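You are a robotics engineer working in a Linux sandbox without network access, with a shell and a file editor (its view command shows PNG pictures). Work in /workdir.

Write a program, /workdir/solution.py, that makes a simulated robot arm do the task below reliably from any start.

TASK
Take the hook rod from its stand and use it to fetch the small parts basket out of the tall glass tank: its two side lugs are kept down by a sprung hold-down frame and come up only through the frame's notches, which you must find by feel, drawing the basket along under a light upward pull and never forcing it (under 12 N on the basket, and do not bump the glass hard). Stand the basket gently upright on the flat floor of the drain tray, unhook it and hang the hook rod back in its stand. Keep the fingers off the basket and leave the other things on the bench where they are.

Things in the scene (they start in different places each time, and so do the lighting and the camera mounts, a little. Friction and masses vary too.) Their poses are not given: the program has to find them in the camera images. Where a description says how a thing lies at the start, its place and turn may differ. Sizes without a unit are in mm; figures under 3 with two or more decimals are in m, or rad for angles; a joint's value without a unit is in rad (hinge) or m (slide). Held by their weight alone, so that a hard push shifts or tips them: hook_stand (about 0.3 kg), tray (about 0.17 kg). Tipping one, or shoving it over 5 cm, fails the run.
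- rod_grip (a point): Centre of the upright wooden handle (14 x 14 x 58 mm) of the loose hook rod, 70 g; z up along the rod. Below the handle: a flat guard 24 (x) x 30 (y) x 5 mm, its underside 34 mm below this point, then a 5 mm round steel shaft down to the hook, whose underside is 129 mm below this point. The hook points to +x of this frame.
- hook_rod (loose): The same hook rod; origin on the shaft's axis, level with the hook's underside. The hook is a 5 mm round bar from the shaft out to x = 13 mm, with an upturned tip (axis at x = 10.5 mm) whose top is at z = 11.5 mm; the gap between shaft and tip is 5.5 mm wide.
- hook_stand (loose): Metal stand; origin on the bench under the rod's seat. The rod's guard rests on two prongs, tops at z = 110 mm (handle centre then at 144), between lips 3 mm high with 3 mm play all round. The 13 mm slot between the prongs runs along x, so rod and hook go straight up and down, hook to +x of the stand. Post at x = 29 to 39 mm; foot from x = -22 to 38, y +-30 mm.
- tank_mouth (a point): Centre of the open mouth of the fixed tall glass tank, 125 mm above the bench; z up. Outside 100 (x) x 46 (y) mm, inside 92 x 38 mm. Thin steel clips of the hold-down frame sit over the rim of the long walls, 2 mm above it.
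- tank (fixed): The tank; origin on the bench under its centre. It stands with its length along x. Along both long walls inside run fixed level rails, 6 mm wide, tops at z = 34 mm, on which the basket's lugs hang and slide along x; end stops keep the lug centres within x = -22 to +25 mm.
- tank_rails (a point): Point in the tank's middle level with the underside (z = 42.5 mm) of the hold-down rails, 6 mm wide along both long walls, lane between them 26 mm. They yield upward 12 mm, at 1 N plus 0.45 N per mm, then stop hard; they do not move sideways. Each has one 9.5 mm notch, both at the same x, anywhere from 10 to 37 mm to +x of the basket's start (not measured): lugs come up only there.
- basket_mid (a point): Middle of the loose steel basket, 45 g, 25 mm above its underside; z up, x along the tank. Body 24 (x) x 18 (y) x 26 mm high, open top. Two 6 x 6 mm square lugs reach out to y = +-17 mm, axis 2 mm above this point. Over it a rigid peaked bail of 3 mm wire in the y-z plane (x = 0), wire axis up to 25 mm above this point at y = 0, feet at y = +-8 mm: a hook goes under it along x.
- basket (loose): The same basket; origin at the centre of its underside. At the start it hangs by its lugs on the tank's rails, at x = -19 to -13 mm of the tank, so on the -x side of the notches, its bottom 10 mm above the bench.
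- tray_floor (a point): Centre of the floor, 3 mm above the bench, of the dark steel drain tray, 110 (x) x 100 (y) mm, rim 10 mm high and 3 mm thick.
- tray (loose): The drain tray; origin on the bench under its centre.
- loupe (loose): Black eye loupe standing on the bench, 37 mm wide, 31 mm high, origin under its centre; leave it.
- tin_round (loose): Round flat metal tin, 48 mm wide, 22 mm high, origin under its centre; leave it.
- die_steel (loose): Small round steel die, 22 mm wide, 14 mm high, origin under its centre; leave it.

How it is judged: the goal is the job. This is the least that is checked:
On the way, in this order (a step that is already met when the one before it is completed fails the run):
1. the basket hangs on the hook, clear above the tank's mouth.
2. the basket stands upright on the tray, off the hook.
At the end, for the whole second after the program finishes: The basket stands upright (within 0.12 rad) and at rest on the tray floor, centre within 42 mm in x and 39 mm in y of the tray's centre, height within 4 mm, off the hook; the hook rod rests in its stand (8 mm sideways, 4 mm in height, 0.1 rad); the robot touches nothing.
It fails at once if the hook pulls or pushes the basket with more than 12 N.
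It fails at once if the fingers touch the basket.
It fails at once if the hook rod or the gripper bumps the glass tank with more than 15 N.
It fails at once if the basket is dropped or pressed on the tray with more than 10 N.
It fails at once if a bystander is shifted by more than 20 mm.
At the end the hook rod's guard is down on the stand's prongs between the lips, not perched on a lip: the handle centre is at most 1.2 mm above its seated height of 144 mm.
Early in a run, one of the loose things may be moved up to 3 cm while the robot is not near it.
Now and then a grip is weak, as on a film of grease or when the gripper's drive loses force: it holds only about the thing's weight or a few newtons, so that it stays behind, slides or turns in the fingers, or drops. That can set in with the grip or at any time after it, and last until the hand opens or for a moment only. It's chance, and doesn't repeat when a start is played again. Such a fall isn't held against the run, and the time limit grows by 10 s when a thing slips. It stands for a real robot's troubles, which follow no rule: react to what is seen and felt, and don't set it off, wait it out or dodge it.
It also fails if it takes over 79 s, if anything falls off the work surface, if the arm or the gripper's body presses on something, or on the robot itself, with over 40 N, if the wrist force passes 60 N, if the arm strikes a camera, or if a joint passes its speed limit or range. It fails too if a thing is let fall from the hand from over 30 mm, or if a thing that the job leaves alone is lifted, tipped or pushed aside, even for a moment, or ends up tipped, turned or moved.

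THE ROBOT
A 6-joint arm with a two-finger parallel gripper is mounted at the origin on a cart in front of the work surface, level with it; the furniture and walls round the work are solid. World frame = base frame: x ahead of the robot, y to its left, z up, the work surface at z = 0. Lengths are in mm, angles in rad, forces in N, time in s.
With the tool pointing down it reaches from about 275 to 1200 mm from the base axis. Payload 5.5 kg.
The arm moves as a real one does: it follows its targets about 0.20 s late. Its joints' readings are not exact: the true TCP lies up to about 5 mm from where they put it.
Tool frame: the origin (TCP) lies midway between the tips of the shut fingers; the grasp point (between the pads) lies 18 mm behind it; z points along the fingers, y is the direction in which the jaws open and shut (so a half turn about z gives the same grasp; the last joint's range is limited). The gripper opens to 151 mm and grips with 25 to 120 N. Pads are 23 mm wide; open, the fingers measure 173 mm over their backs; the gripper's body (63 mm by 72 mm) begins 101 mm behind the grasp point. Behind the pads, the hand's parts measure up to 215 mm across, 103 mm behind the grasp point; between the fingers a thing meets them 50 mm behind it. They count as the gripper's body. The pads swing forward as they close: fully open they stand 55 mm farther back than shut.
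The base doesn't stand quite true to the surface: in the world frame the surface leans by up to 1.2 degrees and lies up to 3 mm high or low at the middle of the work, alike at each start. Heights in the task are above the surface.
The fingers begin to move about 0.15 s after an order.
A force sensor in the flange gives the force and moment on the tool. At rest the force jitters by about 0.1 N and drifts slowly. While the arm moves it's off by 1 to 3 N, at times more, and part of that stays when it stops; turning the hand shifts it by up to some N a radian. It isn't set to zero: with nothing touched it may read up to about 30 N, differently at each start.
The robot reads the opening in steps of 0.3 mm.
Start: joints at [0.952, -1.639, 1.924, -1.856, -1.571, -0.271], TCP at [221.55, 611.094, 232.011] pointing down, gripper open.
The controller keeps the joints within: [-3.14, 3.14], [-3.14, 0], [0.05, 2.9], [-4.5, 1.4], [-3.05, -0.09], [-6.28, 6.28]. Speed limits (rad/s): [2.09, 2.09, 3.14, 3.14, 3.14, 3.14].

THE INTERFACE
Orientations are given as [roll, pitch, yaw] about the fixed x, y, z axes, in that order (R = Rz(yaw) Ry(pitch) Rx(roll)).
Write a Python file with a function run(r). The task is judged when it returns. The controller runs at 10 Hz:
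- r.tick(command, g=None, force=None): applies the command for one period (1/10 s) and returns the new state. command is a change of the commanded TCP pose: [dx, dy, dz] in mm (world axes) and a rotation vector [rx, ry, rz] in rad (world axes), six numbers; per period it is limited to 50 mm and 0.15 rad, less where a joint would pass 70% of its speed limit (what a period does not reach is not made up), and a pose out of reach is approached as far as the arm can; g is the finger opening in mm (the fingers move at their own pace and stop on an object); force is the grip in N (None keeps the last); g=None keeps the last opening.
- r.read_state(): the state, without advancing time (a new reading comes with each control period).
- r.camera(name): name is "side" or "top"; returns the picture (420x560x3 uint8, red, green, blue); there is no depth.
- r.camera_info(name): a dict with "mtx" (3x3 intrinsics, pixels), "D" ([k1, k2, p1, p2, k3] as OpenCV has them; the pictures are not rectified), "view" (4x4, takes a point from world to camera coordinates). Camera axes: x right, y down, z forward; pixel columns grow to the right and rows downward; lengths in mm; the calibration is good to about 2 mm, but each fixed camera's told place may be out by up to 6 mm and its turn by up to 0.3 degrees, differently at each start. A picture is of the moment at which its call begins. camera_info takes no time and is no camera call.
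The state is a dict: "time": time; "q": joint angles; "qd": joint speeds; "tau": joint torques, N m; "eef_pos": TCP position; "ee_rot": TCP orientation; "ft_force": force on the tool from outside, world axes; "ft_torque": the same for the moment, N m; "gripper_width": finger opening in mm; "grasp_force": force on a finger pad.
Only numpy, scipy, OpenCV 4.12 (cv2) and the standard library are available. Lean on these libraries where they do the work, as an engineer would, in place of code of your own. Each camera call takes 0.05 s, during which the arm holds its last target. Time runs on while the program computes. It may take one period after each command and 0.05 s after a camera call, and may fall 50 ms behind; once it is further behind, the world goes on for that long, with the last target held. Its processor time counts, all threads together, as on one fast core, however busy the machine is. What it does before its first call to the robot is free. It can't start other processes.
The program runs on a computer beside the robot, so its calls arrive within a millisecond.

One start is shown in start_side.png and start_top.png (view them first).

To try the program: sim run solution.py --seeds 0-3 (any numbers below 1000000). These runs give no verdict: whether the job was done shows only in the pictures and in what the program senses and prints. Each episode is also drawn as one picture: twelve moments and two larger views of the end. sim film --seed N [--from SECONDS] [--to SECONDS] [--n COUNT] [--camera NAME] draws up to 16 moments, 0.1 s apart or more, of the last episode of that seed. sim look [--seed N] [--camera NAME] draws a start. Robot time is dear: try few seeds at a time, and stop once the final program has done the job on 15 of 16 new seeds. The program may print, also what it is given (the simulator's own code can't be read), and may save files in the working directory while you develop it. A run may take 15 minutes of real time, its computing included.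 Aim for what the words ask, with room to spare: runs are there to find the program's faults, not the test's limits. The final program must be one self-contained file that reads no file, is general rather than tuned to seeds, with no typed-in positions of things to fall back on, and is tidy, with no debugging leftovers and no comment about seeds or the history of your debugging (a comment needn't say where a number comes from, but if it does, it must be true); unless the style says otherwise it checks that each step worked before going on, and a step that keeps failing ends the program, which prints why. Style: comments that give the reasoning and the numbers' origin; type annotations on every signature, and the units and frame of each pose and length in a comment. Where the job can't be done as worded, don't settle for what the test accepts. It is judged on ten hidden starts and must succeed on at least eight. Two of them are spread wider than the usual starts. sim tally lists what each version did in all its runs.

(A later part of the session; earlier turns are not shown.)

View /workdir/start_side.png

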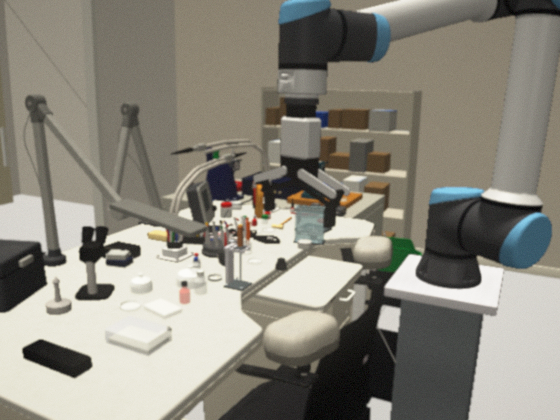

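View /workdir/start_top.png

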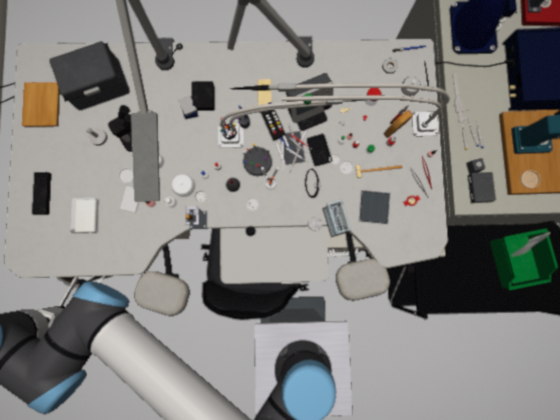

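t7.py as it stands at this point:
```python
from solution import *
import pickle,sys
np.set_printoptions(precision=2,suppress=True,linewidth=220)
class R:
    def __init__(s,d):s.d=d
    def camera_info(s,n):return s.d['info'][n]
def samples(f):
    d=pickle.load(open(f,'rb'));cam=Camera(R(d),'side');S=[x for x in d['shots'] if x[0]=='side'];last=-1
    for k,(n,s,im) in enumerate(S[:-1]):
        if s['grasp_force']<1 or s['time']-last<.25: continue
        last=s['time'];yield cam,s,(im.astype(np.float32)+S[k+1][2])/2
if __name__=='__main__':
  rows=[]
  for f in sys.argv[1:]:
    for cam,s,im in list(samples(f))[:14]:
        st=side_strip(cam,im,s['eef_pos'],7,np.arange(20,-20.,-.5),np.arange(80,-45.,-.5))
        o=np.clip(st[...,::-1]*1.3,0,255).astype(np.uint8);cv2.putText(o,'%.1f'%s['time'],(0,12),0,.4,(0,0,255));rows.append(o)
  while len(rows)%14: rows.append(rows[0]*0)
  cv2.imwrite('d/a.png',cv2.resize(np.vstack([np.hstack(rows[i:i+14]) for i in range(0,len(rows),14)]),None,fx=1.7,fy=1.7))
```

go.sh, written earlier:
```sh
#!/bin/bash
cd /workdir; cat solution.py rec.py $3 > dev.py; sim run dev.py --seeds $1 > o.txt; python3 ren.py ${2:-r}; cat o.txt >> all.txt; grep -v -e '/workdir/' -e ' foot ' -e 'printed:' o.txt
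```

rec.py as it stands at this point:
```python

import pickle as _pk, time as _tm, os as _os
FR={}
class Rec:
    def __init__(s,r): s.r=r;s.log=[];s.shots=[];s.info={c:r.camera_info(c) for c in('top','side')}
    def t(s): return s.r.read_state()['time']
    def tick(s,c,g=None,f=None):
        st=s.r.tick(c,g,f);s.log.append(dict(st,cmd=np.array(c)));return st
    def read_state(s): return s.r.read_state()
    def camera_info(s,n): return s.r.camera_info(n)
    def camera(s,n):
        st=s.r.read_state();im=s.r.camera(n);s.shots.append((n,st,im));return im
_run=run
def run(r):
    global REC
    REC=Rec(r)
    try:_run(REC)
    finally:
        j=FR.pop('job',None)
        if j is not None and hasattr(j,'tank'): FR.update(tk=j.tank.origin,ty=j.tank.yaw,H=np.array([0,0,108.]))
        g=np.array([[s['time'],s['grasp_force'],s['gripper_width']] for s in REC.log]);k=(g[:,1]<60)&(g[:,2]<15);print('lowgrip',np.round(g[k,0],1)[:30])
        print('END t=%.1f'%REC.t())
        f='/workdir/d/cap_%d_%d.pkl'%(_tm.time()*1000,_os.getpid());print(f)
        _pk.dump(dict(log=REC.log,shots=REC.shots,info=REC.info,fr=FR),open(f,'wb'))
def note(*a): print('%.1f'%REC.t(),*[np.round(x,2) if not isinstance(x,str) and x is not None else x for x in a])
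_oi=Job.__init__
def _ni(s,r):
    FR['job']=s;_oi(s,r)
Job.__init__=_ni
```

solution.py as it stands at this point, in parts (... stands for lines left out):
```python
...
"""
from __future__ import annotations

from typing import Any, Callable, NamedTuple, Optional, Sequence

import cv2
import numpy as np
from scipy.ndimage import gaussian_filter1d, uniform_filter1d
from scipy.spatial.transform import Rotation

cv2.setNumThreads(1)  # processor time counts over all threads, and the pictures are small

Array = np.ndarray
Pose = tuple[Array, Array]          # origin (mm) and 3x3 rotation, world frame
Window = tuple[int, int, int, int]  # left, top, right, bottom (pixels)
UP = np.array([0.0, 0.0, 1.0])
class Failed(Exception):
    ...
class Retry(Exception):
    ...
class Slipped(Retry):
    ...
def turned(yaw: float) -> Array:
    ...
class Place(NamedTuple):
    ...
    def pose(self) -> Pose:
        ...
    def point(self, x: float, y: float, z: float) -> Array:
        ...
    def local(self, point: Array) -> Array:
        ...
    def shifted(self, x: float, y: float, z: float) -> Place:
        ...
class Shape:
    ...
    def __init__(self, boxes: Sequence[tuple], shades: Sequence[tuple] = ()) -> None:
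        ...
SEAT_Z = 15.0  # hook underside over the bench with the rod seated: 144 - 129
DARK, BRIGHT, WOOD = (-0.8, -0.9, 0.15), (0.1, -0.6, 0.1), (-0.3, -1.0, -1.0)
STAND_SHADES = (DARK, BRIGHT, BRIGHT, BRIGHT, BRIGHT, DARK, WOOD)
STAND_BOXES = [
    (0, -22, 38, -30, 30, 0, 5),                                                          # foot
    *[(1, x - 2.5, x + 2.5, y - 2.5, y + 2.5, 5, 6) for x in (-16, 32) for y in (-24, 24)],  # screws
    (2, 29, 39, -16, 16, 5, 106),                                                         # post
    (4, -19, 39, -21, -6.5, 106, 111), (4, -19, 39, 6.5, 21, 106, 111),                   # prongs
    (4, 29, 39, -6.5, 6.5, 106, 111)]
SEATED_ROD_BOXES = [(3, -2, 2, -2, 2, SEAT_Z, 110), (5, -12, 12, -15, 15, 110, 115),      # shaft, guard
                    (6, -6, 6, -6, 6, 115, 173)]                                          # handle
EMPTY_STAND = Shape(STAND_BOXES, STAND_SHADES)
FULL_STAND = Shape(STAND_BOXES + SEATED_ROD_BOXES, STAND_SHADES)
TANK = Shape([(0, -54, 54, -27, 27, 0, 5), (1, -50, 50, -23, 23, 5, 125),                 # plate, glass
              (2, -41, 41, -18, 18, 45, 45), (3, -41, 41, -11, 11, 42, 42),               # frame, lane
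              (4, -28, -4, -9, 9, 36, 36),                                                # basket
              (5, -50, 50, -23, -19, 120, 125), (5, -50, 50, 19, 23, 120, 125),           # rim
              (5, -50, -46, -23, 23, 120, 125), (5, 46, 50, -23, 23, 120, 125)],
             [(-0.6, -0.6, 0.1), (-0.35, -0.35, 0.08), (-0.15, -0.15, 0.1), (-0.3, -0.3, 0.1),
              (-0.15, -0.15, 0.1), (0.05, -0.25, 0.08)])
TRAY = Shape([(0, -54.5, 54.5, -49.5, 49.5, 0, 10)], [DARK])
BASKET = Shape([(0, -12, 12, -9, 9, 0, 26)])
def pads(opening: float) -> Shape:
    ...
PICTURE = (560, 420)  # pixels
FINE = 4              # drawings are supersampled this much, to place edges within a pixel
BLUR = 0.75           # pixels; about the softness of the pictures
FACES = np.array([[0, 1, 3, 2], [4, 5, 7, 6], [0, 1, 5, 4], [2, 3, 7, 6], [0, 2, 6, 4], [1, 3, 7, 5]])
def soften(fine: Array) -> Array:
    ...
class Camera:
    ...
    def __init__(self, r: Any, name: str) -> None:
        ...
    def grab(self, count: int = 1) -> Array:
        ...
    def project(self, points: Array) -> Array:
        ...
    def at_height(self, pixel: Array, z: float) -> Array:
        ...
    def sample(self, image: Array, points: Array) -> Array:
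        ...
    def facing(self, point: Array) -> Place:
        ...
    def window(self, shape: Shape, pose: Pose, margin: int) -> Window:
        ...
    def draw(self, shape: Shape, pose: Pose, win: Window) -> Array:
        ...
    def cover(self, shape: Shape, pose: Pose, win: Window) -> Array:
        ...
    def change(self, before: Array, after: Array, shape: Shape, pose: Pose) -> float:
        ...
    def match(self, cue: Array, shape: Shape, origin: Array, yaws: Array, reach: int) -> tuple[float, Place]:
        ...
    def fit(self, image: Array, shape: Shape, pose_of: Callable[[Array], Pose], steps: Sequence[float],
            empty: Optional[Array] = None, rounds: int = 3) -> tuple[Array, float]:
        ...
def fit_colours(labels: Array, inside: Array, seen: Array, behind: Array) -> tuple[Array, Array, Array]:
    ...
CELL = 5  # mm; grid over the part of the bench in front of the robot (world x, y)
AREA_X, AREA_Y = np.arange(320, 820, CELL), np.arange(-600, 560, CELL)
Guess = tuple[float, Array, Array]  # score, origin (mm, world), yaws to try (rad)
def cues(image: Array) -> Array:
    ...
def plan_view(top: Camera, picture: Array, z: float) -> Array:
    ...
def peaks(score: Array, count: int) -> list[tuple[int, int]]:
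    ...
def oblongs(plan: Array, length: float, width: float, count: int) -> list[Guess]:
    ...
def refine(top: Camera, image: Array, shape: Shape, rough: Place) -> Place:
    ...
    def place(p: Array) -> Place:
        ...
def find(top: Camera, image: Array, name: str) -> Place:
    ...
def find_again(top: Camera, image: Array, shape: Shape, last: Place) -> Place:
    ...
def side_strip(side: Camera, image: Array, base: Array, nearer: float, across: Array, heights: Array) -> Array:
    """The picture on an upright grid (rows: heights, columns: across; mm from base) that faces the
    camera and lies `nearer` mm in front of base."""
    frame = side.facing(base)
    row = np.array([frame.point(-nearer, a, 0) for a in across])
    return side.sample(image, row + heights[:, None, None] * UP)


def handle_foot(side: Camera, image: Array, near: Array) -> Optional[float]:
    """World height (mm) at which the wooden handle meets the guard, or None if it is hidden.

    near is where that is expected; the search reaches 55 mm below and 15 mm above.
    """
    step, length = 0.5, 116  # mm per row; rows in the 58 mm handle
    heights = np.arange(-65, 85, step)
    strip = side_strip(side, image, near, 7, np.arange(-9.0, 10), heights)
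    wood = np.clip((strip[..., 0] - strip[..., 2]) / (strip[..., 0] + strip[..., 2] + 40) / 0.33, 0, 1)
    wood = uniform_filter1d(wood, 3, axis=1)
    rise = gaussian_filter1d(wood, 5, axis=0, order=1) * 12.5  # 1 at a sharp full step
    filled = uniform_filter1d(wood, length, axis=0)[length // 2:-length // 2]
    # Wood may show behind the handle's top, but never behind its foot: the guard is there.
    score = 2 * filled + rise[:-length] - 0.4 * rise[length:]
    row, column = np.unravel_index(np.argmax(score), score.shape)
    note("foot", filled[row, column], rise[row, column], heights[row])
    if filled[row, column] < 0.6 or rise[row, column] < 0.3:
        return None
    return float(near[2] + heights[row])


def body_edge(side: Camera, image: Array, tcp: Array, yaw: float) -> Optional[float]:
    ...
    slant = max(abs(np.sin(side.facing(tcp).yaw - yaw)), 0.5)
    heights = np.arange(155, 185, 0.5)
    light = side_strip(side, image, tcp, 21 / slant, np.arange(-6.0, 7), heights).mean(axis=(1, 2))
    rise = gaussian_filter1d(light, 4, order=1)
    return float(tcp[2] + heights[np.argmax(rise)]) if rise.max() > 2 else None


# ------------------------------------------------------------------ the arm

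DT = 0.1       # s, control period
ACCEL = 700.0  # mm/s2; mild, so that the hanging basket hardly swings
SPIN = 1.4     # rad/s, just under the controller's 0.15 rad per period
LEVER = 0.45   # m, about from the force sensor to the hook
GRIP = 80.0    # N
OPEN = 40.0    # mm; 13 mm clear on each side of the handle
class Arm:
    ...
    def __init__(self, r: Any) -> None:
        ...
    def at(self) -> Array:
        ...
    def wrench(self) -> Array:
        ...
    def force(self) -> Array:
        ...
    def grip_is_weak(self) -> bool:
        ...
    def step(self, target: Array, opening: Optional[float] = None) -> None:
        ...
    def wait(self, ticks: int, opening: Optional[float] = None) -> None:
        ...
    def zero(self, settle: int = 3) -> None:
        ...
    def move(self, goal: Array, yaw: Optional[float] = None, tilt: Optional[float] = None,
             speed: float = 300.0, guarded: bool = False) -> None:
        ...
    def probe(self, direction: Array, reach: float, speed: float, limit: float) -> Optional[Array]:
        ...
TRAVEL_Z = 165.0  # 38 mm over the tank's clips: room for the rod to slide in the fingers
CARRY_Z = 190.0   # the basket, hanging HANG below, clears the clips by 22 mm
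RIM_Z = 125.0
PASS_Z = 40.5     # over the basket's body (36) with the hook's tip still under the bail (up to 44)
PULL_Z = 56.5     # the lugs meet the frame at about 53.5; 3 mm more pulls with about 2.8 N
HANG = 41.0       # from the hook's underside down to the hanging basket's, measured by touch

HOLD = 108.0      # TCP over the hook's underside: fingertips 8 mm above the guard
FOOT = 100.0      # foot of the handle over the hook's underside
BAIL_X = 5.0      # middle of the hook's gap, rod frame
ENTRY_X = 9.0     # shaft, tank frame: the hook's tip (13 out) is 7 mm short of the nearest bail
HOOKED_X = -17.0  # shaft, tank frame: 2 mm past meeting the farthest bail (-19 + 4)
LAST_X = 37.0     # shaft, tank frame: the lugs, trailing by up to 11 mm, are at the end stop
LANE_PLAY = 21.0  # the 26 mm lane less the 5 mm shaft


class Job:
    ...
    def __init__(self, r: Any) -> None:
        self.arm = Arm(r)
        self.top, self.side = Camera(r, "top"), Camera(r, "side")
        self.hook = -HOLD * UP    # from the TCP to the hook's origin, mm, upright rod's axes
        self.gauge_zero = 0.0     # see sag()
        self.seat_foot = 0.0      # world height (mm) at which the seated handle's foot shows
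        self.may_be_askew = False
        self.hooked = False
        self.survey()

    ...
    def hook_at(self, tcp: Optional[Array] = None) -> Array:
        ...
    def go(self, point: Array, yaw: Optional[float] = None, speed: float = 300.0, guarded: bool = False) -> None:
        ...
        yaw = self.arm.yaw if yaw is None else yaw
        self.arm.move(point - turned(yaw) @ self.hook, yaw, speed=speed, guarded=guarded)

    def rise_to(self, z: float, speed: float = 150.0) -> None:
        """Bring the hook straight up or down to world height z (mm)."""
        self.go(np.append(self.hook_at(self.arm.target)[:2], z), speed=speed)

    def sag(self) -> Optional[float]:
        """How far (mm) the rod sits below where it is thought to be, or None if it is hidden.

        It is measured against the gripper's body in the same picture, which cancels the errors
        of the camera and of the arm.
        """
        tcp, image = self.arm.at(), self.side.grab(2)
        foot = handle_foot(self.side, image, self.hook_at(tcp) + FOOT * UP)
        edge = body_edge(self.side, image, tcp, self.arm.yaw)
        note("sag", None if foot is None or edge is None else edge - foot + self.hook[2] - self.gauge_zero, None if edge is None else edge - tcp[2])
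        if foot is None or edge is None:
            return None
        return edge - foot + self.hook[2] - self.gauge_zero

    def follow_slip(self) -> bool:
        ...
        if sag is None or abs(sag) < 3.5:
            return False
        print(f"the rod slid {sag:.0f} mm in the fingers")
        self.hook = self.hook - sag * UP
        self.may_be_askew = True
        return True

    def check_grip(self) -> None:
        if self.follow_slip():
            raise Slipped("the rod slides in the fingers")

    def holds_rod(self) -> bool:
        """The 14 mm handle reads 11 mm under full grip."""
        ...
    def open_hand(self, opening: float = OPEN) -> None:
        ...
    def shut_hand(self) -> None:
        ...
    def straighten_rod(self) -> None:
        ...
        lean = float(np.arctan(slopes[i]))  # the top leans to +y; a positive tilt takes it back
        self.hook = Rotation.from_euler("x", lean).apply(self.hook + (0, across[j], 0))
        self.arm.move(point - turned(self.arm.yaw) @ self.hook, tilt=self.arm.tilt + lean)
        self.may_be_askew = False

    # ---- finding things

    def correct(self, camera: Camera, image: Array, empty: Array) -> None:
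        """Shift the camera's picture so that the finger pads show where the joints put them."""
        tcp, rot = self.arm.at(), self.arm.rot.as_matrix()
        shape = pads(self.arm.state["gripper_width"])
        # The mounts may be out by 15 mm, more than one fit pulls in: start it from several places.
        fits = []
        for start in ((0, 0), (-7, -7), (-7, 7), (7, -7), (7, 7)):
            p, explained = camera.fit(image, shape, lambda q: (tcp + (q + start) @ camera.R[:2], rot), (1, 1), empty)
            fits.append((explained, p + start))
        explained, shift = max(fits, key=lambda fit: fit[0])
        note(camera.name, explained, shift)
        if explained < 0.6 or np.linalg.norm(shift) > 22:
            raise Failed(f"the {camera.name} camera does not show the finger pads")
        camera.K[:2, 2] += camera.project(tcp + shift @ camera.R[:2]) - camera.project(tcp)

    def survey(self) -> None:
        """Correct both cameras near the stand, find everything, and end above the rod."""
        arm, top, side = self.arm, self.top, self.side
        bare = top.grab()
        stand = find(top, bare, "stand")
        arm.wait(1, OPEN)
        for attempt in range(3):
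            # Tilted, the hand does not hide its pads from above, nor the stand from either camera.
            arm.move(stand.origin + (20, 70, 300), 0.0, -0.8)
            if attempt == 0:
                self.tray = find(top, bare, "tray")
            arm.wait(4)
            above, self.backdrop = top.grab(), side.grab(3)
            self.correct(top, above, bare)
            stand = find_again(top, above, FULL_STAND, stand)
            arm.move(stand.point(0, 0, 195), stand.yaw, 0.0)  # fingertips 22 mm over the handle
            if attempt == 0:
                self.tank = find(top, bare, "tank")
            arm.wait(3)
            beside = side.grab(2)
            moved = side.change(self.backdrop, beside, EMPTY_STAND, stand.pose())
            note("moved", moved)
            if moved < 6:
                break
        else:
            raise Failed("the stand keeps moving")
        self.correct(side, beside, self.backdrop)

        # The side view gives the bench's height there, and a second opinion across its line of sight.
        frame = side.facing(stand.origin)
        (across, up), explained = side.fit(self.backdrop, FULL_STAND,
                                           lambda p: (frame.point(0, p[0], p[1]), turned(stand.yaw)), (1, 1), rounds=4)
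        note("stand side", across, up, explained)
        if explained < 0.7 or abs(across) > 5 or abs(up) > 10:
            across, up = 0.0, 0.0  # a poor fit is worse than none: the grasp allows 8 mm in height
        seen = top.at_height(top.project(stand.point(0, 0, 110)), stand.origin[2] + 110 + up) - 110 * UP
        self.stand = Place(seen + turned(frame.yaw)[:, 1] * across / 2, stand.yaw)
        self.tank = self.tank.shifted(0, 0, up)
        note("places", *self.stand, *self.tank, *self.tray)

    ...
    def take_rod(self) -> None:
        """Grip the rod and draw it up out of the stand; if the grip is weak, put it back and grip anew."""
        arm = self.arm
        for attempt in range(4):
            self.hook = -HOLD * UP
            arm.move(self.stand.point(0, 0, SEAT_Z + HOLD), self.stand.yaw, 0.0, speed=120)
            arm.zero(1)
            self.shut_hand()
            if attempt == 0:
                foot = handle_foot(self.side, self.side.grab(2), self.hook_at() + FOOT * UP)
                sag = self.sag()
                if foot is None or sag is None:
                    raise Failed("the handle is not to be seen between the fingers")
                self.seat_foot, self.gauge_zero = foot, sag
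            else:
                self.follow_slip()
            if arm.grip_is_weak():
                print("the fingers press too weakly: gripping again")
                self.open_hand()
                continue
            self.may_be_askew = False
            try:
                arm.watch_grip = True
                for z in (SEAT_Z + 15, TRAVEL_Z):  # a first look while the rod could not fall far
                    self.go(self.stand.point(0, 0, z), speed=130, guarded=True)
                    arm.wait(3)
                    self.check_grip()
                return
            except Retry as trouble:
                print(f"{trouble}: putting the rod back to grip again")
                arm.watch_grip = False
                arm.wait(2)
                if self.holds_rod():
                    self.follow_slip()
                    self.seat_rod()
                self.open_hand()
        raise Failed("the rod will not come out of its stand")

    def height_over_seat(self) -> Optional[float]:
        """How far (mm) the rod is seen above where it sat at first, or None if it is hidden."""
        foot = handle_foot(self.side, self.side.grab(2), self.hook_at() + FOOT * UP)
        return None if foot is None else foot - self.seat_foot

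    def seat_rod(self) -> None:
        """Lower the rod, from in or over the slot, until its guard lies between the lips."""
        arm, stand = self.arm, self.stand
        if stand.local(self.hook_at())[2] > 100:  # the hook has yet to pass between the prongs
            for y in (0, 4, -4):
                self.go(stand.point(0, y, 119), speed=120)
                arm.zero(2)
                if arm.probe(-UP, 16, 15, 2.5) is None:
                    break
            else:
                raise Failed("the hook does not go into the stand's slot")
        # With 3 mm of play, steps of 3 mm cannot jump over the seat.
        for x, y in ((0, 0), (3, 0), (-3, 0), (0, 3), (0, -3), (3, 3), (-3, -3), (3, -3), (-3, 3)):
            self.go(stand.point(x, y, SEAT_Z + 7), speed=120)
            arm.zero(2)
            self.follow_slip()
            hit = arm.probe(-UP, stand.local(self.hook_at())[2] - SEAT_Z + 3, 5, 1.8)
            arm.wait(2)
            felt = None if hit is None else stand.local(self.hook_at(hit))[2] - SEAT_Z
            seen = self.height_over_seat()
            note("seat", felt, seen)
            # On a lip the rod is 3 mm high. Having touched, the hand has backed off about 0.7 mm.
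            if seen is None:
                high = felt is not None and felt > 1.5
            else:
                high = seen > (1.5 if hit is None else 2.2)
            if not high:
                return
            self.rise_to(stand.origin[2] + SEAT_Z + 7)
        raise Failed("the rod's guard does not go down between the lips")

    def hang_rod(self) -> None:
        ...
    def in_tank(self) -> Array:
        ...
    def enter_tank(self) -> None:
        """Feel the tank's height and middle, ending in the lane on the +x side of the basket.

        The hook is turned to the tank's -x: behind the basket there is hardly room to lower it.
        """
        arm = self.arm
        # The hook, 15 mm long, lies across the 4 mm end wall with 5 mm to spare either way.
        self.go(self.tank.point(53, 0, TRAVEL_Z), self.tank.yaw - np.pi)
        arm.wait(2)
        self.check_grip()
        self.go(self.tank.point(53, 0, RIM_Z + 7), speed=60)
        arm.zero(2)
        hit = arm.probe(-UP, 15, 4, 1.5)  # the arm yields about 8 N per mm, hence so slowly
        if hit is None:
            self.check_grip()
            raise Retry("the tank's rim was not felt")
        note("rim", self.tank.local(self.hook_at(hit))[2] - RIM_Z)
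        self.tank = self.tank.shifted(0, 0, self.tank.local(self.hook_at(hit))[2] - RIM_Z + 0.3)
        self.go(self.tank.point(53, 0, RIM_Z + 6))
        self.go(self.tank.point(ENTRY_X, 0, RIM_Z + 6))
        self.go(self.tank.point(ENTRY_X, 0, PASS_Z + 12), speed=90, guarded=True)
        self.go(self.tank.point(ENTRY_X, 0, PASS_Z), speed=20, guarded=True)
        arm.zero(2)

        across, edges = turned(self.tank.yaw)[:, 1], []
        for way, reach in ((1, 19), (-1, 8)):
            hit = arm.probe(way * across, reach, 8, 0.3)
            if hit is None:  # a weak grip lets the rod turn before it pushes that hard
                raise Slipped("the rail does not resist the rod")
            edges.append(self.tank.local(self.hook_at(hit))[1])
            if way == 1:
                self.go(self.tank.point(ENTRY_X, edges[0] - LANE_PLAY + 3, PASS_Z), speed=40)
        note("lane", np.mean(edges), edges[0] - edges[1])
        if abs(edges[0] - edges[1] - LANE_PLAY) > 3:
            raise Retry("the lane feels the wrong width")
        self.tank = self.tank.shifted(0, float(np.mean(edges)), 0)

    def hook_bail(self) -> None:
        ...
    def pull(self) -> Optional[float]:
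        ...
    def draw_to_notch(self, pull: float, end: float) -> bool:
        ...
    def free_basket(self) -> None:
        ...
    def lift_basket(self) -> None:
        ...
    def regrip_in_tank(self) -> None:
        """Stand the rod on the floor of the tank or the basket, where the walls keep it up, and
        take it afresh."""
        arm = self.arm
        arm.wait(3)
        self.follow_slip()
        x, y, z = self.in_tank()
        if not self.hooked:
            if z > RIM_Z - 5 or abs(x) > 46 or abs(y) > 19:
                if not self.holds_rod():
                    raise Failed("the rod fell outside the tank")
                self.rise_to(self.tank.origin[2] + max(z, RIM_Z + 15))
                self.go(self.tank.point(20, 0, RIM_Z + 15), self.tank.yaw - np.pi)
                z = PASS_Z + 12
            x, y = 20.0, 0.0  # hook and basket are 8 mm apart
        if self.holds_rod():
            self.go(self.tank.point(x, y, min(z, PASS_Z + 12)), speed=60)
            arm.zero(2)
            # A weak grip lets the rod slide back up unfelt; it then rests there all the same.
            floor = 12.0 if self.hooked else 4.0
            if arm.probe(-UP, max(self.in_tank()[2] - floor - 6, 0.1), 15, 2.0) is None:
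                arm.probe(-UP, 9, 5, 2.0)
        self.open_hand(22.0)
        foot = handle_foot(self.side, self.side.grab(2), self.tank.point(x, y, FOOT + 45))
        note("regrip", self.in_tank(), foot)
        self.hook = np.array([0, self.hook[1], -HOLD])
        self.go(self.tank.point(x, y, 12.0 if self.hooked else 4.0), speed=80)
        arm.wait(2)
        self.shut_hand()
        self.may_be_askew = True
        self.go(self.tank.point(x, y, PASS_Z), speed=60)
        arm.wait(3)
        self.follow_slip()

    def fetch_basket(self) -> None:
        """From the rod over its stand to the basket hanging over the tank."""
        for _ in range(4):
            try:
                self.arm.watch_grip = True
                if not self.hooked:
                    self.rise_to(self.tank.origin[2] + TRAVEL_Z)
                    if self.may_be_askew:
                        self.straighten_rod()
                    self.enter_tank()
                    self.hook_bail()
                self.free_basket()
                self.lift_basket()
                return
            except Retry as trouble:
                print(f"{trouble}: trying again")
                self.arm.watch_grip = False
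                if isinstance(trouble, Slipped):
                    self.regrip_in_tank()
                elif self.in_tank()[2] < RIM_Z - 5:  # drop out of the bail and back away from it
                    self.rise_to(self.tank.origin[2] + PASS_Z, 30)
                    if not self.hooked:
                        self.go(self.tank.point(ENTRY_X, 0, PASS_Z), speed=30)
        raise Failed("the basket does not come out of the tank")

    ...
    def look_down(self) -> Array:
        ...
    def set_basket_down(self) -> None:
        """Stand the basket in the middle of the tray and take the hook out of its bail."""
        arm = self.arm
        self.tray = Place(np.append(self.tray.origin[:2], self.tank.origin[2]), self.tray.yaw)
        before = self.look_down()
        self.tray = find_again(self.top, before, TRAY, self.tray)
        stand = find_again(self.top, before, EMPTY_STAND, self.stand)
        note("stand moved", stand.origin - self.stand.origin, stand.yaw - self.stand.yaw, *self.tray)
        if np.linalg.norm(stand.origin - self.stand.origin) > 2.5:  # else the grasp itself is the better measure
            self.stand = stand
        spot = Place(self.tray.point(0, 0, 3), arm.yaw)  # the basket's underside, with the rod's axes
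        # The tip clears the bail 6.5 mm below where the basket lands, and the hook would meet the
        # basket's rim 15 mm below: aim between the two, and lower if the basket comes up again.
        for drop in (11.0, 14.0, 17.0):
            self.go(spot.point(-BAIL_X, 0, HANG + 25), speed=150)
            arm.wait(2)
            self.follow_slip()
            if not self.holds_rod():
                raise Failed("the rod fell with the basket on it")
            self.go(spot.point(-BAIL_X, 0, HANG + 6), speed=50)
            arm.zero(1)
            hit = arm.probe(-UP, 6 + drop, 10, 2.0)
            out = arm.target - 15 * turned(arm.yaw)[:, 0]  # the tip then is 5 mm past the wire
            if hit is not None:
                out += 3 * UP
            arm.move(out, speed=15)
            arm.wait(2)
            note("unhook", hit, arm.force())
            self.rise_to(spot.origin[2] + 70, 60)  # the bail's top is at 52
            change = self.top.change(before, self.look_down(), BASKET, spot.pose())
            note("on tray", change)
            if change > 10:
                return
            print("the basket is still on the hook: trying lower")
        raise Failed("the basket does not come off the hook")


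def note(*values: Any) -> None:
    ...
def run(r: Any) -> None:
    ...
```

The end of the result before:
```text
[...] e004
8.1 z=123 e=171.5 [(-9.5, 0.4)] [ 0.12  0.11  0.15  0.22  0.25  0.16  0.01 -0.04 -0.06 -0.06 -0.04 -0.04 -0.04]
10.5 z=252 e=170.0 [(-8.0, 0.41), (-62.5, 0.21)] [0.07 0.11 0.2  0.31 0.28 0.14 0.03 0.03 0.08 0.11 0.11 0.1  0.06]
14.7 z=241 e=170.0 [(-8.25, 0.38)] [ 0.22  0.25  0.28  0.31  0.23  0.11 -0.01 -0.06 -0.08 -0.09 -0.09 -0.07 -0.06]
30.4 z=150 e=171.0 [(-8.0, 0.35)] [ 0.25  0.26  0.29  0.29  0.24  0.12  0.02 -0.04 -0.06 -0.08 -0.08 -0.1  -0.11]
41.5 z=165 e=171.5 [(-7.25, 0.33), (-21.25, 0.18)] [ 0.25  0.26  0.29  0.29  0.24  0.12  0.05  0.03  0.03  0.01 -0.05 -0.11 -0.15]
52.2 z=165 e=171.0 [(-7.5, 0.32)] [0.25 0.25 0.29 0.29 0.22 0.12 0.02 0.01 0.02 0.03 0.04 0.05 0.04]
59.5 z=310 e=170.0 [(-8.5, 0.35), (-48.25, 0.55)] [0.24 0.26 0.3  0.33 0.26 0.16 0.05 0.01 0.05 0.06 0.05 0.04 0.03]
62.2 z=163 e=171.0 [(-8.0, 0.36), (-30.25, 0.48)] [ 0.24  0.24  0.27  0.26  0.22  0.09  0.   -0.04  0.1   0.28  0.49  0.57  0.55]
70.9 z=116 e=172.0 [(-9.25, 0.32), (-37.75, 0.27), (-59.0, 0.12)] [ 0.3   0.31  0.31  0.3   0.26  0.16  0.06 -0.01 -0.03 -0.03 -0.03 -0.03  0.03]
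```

```bash
cd /workdir; cat > t9.py <<'E'
from t7 import *
def pd(a,tip=0,w=11,t=9): return Shape([(0,-w,w,a,a+t,-40,tip),(0,-w,w,-a-t,-a,-40,tip)])
LINKS=Shape([(0,-25,25,-60,60,-70,-32)])
def f(cam,s,im,bg,**k):
    tcp=s['eef_pos'];rot=Rotation.from_euler('xyz',s['ee_rot']).as_matrix();im=im.astype(np.float32);bg=bg.astype(np.float32)
    bg=bg*np.median((im[::6,::6].sum(2)+1)/(bg[::6,::6].sum(2)+1))
    c=cam.cover(LINKS,(tcp,rot),(0,0,560,420))[...,None]
    if k.pop('ig',1): bg=bg*(1-c)+im*c
    return cam.fit(im,pd(s['gripper_width']/2,**k),lambda q:(tcp+q@cam.R[:2],rot),(1,1),bg,5)
d=pickle.load(open('d/ex1.pkl','rb'));S=d['shots'];cam=Camera(R(d),'side')
for k in (2,3): print(S[k]['s']['gripper_width'],f(cam,S[k]['s'],S[k]['side'],S[7]['side']),body_edge(cam,S[k]['side'].astype(np.float32),S[k]['s']['eef_pos'],0)-230)
for sd in (3,4,5,6):
    d=pickle.load(open(f'd/c00{sd}.pkl','rb'));S=d['shots'];cam=Camera(R(d),'side')
    for k in (1,2,3):
        s=S[k]['s'];a=f(cam,s,S[k]['side'],S[9]['side']);b=f(cam,s,S[k]['side'],S[9]['side'],ig=0,tip=-2);e=body_edge(cam,S[k]['side'].astype(np.float32),s['eef_pos'],0)-s['eef_pos'][2]
        print(sd,k,a,b[0],e,'%.1f'%(e+a[0][1]))
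    s=S[2]['s']
    print([[round(f(cam,s,S[2]['side'],S[9]['side'],w=w,t=t)[1],3) for w in (10,11.5)] for t in (7,8,9,10,11)])
for fn in ('r000','r002'):
    d=pickle.load(open(f'd/{fn}.pkl','rb'));S=[x for x in d['shots'] if x[0]=='top'];cam=Camera(R(d),'top')
    print(f(cam,S[1][1],S[1][2],S[0][2]),f(cam,S[1][1],S[1][2],S[0][2],ig=0,tip=-2),f(cam,S[1][1],S[1][2],S[0][2],tip=-5),[round(f(cam,S[1][1],S[1][2],S[0][2],t=t)[1],3) for t in (6,7,8,9,10)])
E
python3 t9.py
```

```text
40.064 (array([-1.51,  8.36]), 0.9618590434140292) 161.01524952421602
0.0 (array([-1.31, 10.75]), 0.9902525244821455) 161.00547607382168
3 1 (array([-1.7 , -6.28]), 0.9564655858065751) [-1.6 -4.6] 175.00000000000006 168.7
3 2 (array([-2.01, -7.71]), 0.9305882083499163) [-1.86 -6.28] 176.50000000000006 168.8
3 3 (array([ 0.54, -7.79]), 0.9615832173634692) [ 0.51 -6.33] 177.0 169.2
[[0.909, 0.903], [0.927, 0.92], [0.944, 0.926], [0.942, 0.919], [0.936, 0.902]]
4 1 (array([-3.76,  3.28]), 0.9748111188375529) [-3.76  4.85] 165.49999999999994 168.8
4 2 (array([-3.34,  3.17]), 0.9570309557016132) [-3.34  4.65] 165.5 168.7
4 3 (array([-2.98,  2.65]), 0.9718584969010328) [-2.88  4.33] 166.5 169.2
[[0.939, 0.94], [0.959, 0.951], [0.969, 0.946], [0.969, 0.941], [0.961, 0.937]]
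5 1 (array([-1.75,  1.56]), 0.9626974679122982) [-1.66  3.03] 168.49999999999994 170.1
5 2 (array([-1.86,  0.84]), 0.9511538591743863) [-1.61  2.31] 167.5 168.3
5 3 (array([-1.55,  1.37]), 0.9086482019540438) [-1.44  2.82] 169.5 170.9
[[0.928, 0.933], [0.952, 0.945], [0.959, 0.944], [0.957, 0.935], [0.94, 0.911]]
6 1 (array([-0.43, -3.77]), 0.9605411145648824) [-0.08 -2.18] 173.00000000000006 169.2
6 2 (array([ 0.26, -4.1 ]), 0.9394737675495911) [ 0.33 -2.77] 173.49999999999994 169.4
6 3 (array([ 0.51, -4.08]), 0.9621201153877427) [ 0.61 -2.51] 174.0 169.9
[[0.902, 0.924], [0.932, 0.929], [0.943, 0.932], [0.943, 0.925], [0.934, 0.907]]
(array([-2.21, -5.43]), 0.877664179764367) (array([-0.91, -5.72]), 0.8685011586210146) (array([ 2.05, -5.03]), 0.9158017250713321) [0.779, 0.822, 0.857, 0.878, 0.877]
(array([-3.57, -3.86]), 0.8680308539082334) (array([-2.74, -5.56]), 0.8970081646005656) (array([ 0.04, -3.67]), 0.9072491617914401) [0.78, 0.821, 0.848, 0.868, 0.903]
```

```bash
cd /workdir; python3 - <<'E'
s=open('solution.py').read()
def rep(a,b,n=1):
    global s
    assert s.count(a)>=1,a
    if n==1: assert s.count(a)==1,(s.count(a),a)
    s=s.replace(a,b)
a=s.index('def handle_foot');b=s.index('# ------------------------------------------------------------------ the arm')
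s=s[:a]+'''def handle_foot(side: Camera, image: Array, tcp: Array, yaw: float) -> Optional[float]:
    """Height (mm) over the TCP at which the wooden handle meets the guard, or None if it is hidden.

    It is measured from the edge between the gripper's grey body and its black base in the same
    picture, which cancels the errors of camera and arm. In the pictures that edge is 171 mm
    over the TCP and the body's face 21 mm off the axis.
    """
    face = 21 / max(abs(np.sin(side.facing(tcp).yaw - yaw)), 0.5)
    heights = np.arange(158, 205, 0.25)
    body = side_strip(side, image, tcp, face, np.arange(-6.0, 7), heights).mean(1)
    rise = gaussian_filter1d(body.mean(1), 8, order=1)[heights < 184]
    if rise.max() < 1:
        return None
    base = tcp + (heights[np.argmax(rise)] - 171) * UP
    grey = np.median(body[heights > 190], axis=0)  # a white balance, so that only wood is red over blue

    # The near pad may hide the handle, but not the bare wood under the fingertips.
    heights = np.arange(8, -62, -0.25)
    colour = side_strip(side, image, base, 7, np.arange(-4.0, 5), heights).mean(1) / grey
    wood = colour[:, 0] - colour[:, 2]
    fall = -32 * gaussian_filter1d(wood, 6, order=1)  # per 8 mm, the width of a blurred edge
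    for k in find_peaks(fall, height=0.12)[0]:        # the first: other wood may show below the guard
        if heights[k] < 1 and wood[k:k + 24].min() < 0.55 * wood[:k][-24:].max():
            return float(heights[k])
    return None


'''+s[b:]
rep('from scipy.ndimage import gaussian_filter1d, uniform_filter1d\n','from scipy.ndimage import gaussian_filter1d\nfrom scipy.signal import find_peaks\n')
a=s.index('    def sag(self)');b=s.index('    def check_grip')
s=s[:a]+'''    def foot(self) -> Optional[float]:
        """Height (mm) over the TCP at which the handle's foot is seen, or None if it is hidden."""
        tcp = self.arm.at()
        return handle_foot(self.side, self.side.grab(2), tcp, self.arm.yaw)

    def follow_slip(self) -> bool:
        """Look at the rod; if it has slid by well over the gauge's 1 mm scatter, take that into account."""
        foot = self.foot()
        slid = 0.0 if foot is None else self.hook[2] + self.foot_over_hook - foot
        note("sag", None if foot is None else slid)
        if abs(slid) < 3:
            return False
        print(f"the rod slid {slid:.0f} mm in the fingers")
        self.hook = self.hook - slid * UP
        self.may_be_askew = True
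        return True

'''+s[b:]
rep('''        self.gauge_zero = 0.0     # see sag()
        self.seat_foot = 0.0      # world height (mm) at which the seated handle's foot shows
''','''        self.foot_over_hook = 0.0  # mm, as the gauge reads it; set at the first grip
        self.slope = np.zeros(3)   # of the bench, world frame, as far as it has been felt
''')
rep('''            if attempt == 0:
                foot = handle_foot(self.side, self.side.grab(2), self.hook_at() + FOOT * UP)
                sag = self.sag()
                if foot is None or sag is None:
                    raise Failed("the handle is not to be seen between the fingers")
                self.seat_foot, self.gauge_zero = foot, sag
            else:
                self.follow_slip()
            if arm.grip_is_weak():
                print("the fingers press too weakly: gripping again")
                self.open_hand()
                continue
''','''            if arm.grip_is_weak():
                print("the fingers press too weakly: gripping again")
                self.open_hand()
                continue
            if self.foot_over_hook:
                self.follow_slip()
            else:  # the rod has not left its seat yet
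                foot = self.foot()
                note("foot0", foot)
                if foot is None:
                    raise Failed("the handle is not to be seen between the fingers")
                self.foot_over_hook = foot + HOLD
''')
rep('for attempt in range(4):\n            self.hook','for _ in range(4):\n            self.hook')
rep('''        foot = handle_foot(self.side, self.side.grab(2), self.hook_at() + FOOT * UP)
        return None if foot is None else foot - self.seat_foot
''','''        foot = self.foot()
        return None if foot is None else self.stand.local(self.arm.at())[2] + foot - self.foot_over_hook - SEAT_Z
''')
rep('FOOT = 100.0      # foot of the handle over the hook\'s underside\n','')
rep('''        foot = handle_foot(self.side, self.side.grab(2), self.tank.point(x, y, FOOT + 45))
        note("regrip", self.in_tank(), foot)
''','''        note("regrip", self.in_tank())
''')
rep('''    def correct(self, camera: Camera, image: Array, empty: Array) -> None:
        """Shift the camera's picture so that the finger pads show where the joints put them."""
        tcp, rot = self.arm.at(), self.arm.rot.as_matrix()
''','''    def correct(self, camera: Camera, image: Array, empty: Array) -> None:
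        """Shift the camera's picture so that the finger pads show where the joints put them.

        In the pictures the pads of a tilted hand lag towards the wrist, by about 2.5 mm per rad.
        """
        rot = self.arm.rot.as_matrix()
        tcp = self.arm.at() - 2.5 * abs(self.arm.tilt) * rot[:, 2]
''')
rep('RIM_Z + 7), speed=60)','RIM_Z + 8.5), speed=60, guarded=True)')
rep('''        self.tank = self.tank.shifted(0, 0, self.tank.local(self.hook_at(hit))[2] - RIM_Z + 0.3)
''','''        self.tank = self.tank.shifted(0, 0, self.tank.local(self.hook_at(hit))[2] - RIM_Z + 0.3)
''')
rep('''        self.tray = Place(np.append(self.tray.origin[:2], self.tank.origin[2]), self.tray.yaw)
''','''        # The bench's height is known at the stand and the tank; its slope is carried on to the tray.
        line = self.tank.origin - self.stand.origin
        onward = np.clip((self.tray.origin - self.tank.origin)[:2] @ line[:2] / (line[:2] @ line[:2]), -1, 1)
        self.tray = Place(np.append(self.tray.origin[:2], self.tank.origin[2] + onward * line[2]), self.tray.yaw)
''')
rep('''        self.slope = np.zeros(3)   # of the bench, world frame, as far as it has been felt
''','')
rep('SEAT_Z + 7), speed=120)\n            arm.zero(2)','SEAT_Z + 7), speed=120)\n            arm.zero(2)')
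open('solution.py','w').write(s)
s=open('rec.py').read()
rep("print('END t=%.1f'%REC.t())","print('END t=%.1f'%REC.log[-1]['time'])")
open('rec.py','w').write(s)
E
./go.sh 0-5
```

```text
seed 0: ran (59.84 s, 0.69 s of it while the program computed)
  peaks (forces smoothed over 0.04 s; joint_speed as a share of its limit): {'wrist_N': 9.6, 'joint_speed': 0.35}
    0.2 stand [0.79 0.41 0.25]
    1.9 tray [0.9  0.51]
    2.6 top 0.87 [ 1.03 -5.48]
    2.6 again 0.79
    3.8 tank [0.77 0.23 0.07 0.15]
    4.2 moved 0.65
    4.3 side 0.96 [-1.26 10.39]
    4.4 stand side -0.34 -0.38 0.98
    4.4 places [ 4.7746e+02  3.5116e+02 -3.8000e-01] -0.3 [ 4.9834e+02  5.9920e+01 -3.8000e-01] -0.4 [ 481.96 -199.86    0.  ] 0.12
    6.4 foot0 -9.5
    7.1 sag -0.5
    8.7 sag -0.75
    11.8 sag 0.0
    14.8 rim 2.19
    20.6 lane 1.01 21.99
    21.2 sag 0.25
    26.0 pull [-1.572e+01 -2.000e-02  5.626e+01] 2.63
    31.9 notch [2.254e+01 1.000e-02 5.633e+01]
    32.0 sag 0.0
    35.1 sag -1.0
    35.2 basket 71.11
    37.2 again 0.92
    37.3 again 0.66
    37.3 stand moved [-0.04 -0.27  0.  ] 0.0 [ 477.19 -214.74    4.33] 0.11
    38.7 sag 0.75
    42.7 unhook None [-0.03 -0.03  0.33]
    44.5 on tray 39.59
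    47.5 sag -0.5
    51.2 sag 0.0
    53.1 seat 0.61 1.14
    53.7 left 1.86
    the rod sits on a lip: seating it again
    55.2 sag 1.25
    56.8 seat 2.14 1.41
    57.4 left 1.65
    done: the basket is on the tray and the rod in its stand
    lowgrip []
    END t=58.5
seed 1: ran (53.9 s, 0.65 s of it while the program computed)
  peaks (forces smoothed over 0.04 s; joint_speed as a share of its limit): {'wrist_N': 8.58, 'joint_speed': 0.4}
    0.2 stand [0.89 0.42 0.3 ]
    1.8 tray [0.95 0.25]
    2.5 top 0.92 [-4.16  3.16]
    2.5 again 0.88
    3.7 tank [0.7  0.23 0.14 0.08]
    4.1 moved 0.77
    4.2 side 0.89 [1.87 0.37]
    4.2 stand side -0.73 -0.93 0.97
    4.2 places [484.75 396.62  -0.93] 0.27 [534.36 -84.68  -0.93] 0.03 [ 493.51 -270.76    0.  ] 0.39
    6.2 foot0 -8.0
    6.9 sag -0.25
    8.5 sag -0.75
    11.7 sag 2.0
    14.4 rim 3.35
    19.9 lane -1.35 21.98
    20.5 sag -0.25
    25.3 pull [-15.69   0.12  56.25] 3.32
    29.7 notch [1.222e+01 3.000e-02 5.633e+01]
    29.8 sag -1.0
    32.9 sag 0.0
    33.0 basket 38.37
    34.8 again 0.96
    34.9 again 0.86
    34.9 stand moved [0.43 0.06 0.  ] -0.0 [ 519.76 -285.13    4.07] 0.39
    36.2 sag -0.25
    40.1 unhook None [0.04 0.03 0.15]
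    42.1 on tray 24.92
    45.3 sag -0.25
    49.0 sag 0.0
    50.9 seat 0.58 0.87
    51.5 left 1.08
    done: the basket is on the tray and the rod in its stand
    lowgrip []
    END t=52.6
seed 2: ran (58.43 s, 0.57 s of it while the program computed)
  peaks (forces smoothed over 0.04 s; joint_speed as a share of its limit): {'wrist_N': 9.32, 'joint_speed': 0.38}
    0.2 stand [0.86 0.42 0.26]
    2.1 tray [0.97 0.13]
    2.8 top 0.9 [-0.82 -5.82]
    2.8 again 0.86
    3.8 tank [0.62 0.2  0.13 0.15]
    4.2 moved 0.58
    4.3 side 0.94 [-8.67  5.67]
    4.4 stand side 0.68 -0.74 0.97
    4.4 places [491.15 288.45  -0.74] -0.25 [579.56 -24.99  -0.74] -0.32 [ 443.83 -339.18    0.  ] 0.22
    6.4 foot0 -10.75
    7.1 sag -0.25
    8.7 sag -0.75
    11.7 sag 0.0
    14.5 rim 2.95
    20.5 lane 2.66 21.97
    21.1 sag -0.25
    25.9 pull [-1.574e+01  2.000e-02  5.624e+01] 3.49
    30.1 notch [11.22  0.   56.35]
    30.2 sag -0.5
    33.3 sag -0.5
    33.4 basket 36.88
    35.8 again 0.98
    35.9 again 0.8
    35.9 stand moved [-0.41 -0.26  0.  ] 0.0 [ 450.89 -327.9     5.19] 0.22
    37.4 sag -1.0
    41.3 unhook None [0.04 0.   0.47]
    43.1 on tray 40.6
    46.1 sag -1.0
    49.8 sag -0.25
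    51.7 seat 0.64 1.42
    52.3 left 1.91
    the rod sits on a lip: seating it again
    53.8 sag 1.0
    55.4 seat 2.17 1.69
    56.0 left 1.69
    done: the basket is on the tray and the rod in its stand
    lowgrip []
    END t=57.1
seed 3: ran (54.29 s, 0.64 s of it while the program computed)
  peaks (forces smoothed over 0.04 s; joint_speed as a share of its limit): {'wrist_N': 10.18, 'joint_speed': 0.38}
    0.2 stand [0.79 0.23 0.42]
    2.0 tray [0.73 0.52]
    2.7 top 0.91 [ 5.2  -1.91]
    2.7 again 0.77
    3.7 tank [0.81 0.24 0.08 0.17]
    4.1 moved 0.67
    4.2 side 0.94 [-1.13 -4.91]
    4.3 stand side -1.12 -0.54 0.97
    4.3 places [470.8  317.21  -0.54] 0.03 [ 5.8613e+02  1.8930e+01 -5.4000e-01] 0.02 [ 440.27 -128.53    0.  ] -0.14
    6.3 foot0 -9.0
    7.0 sag 0.0
    8.6 sag -0.5
    11.6 sag -0.75
    14.4 rim 2.89
    20.2 lane -0.21 22.77
    20.8 sag -0.5
    25.6 pull [-15.72   0.08  56.24] 3.02
    30.2 notch [ 1.357e+01 -4.000e-02  5.632e+01]
    30.3 sag -1.25
    33.4 sag -0.75
    33.5 basket 55.47
    35.2 again 0.65
    35.3 again 0.67
    35.3 stand moved [ 0.46 -0.27  0.  ] 0.02 [ 458.51 -129.3     3.49] -0.15
    36.8 sag -0.5
    40.8 unhook None [-0.01  0.02  0.62]
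    42.8 on tray 44.28
    45.7 sag -0.75
    49.4 sag 0.25
    51.3 seat 0.63 0.9
    51.9 left 0.88
    done: the basket is on the tray and the rod in its stand
    lowgrip []
    END t=53.0
seed 4: ran (59.98 s, 0.42 s of it while the program computed)
  peaks (forces smoothed over 0.04 s; joint_speed as a share of its limit): {'wrist_N': 9.15, 'joint_speed': 0.41}
    0.1 stand [0.81 0.24 0.41]
    2.0 tray [0.89 0.39]
    2.6 top 0.9 [-1.64  3.05]
    2.7 again 0.81
    3.6 tank [0.67 0.07 0.16 0.14]
    4.0 moved 1.37
    4.1 side 0.92 [-3.    3.86]
    4.2 stand side -0.08 -0.61 0.95
    4.2 places [483.9  238.93  -0.61] -0.25 [520.94 -70.15  -0.61] -0.03 [ 502.01 -208.04    0.  ] -0.3
    6.2 foot0 -9.0
    6.9 sag -0.25
    8.5 sag -1.75
    11.3 sag 0.25
    14.2 rim 2.58
    19.6 lane -2.1 21.94
    20.2 sag -0.25
    25.0 pull [-15.71   0.13  56.24] 3.05
    29.4 notch [1.266e+01 3.000e-02 5.638e+01]
    29.5 sag -1.5
    32.6 sag -1.0
    32.7 basket 31.64
    34.2 again 0.95
    34.2 again 0.7
    34.2 stand moved [ 0.39 -0.03  0.  ] -0.0 [ 523.74 -218.44    3.48] -0.3
    35.6 sag 0.0
    39.6 unhook None [ 0.03  0.01 -0.  ]
    41.6 on tray 34.59
    44.3 sag -1.25
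    48.0 sag -0.5
    49.9 seat 0.57 1.59
    50.5 left 2.08
    the rod sits on a lip: seating it again
    52.0 sag 1.0
    53.6 seat 2.13 1.41
    54.2 left 1.91
    the rod sits on a lip: seating it again
    55.7 sag 3.0
    the rod slid 3 mm in the fingers
    57.0 seat 0.67 1.95
    57.6 left 1.69
    done: the basket is on the tray and the rod in its stand
    lowgrip []
    END t=58.7
seed 5: ran (54.92 s, 0.57 s of it while the program computed)
  peaks (forces smoothed over 0.04 s; joint_speed as a share of its limit): {'wrist_N': 9.4, 'joint_speed': 0.47}
    0.1 stand [0.95 0.23 0.41]
    2.1 tray [0.82 0.38]
    2.9 top 0.88 [ 0.57 -0.99]
    2.9 again 0.96
    3.8 tank [0.41 0.08 0.13 0.16]
    4.3 moved 1.37
    4.4 side 0.93 [-0.41  0.94]
    4.5 stand side -0.57 -1.51 0.94
    4.5 places [445.63 180.56  -1.51] -0.13 [596.17 -22.69  -1.51] -0.21 [ 449.49 -225.56    0.  ] -0.36
    6.5 foot0 -7.0
    7.2 sag 1.0
    8.8 sag -0.75
    11.9 sag 1.0
    14.7 rim 2.85
    20.6 lane 1.8 22.01
    21.2 sag -0.25
    26.0 pull [-1.576e+01  3.000e-02  5.620e+01] 3.12
    30.5 notch [ 1.326e+01 -3.000e-02  5.628e+01]
    30.6 sag 0.25
    33.7 sag -1.0
    33.8 basket 60.35
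    35.7 again 0.89
    35.8 again 0.96
    35.8 stand moved [ 0.49 -0.01  0.  ] 0.0 [ 421.88 -212.59    2.59] -0.34
    37.4 sag -1.75
    41.4 unhook None [-0.06  0.01  0.71]
    43.3 on tray 37.57
    46.3 sag 1.0
    50.0 sag 0.0
    51.9 seat 0.59 1.11
    52.5 left 0.84
    done: the basket is on the tray and the rod in its stand
    lowgrip []
    END t=53.6
6 run
```

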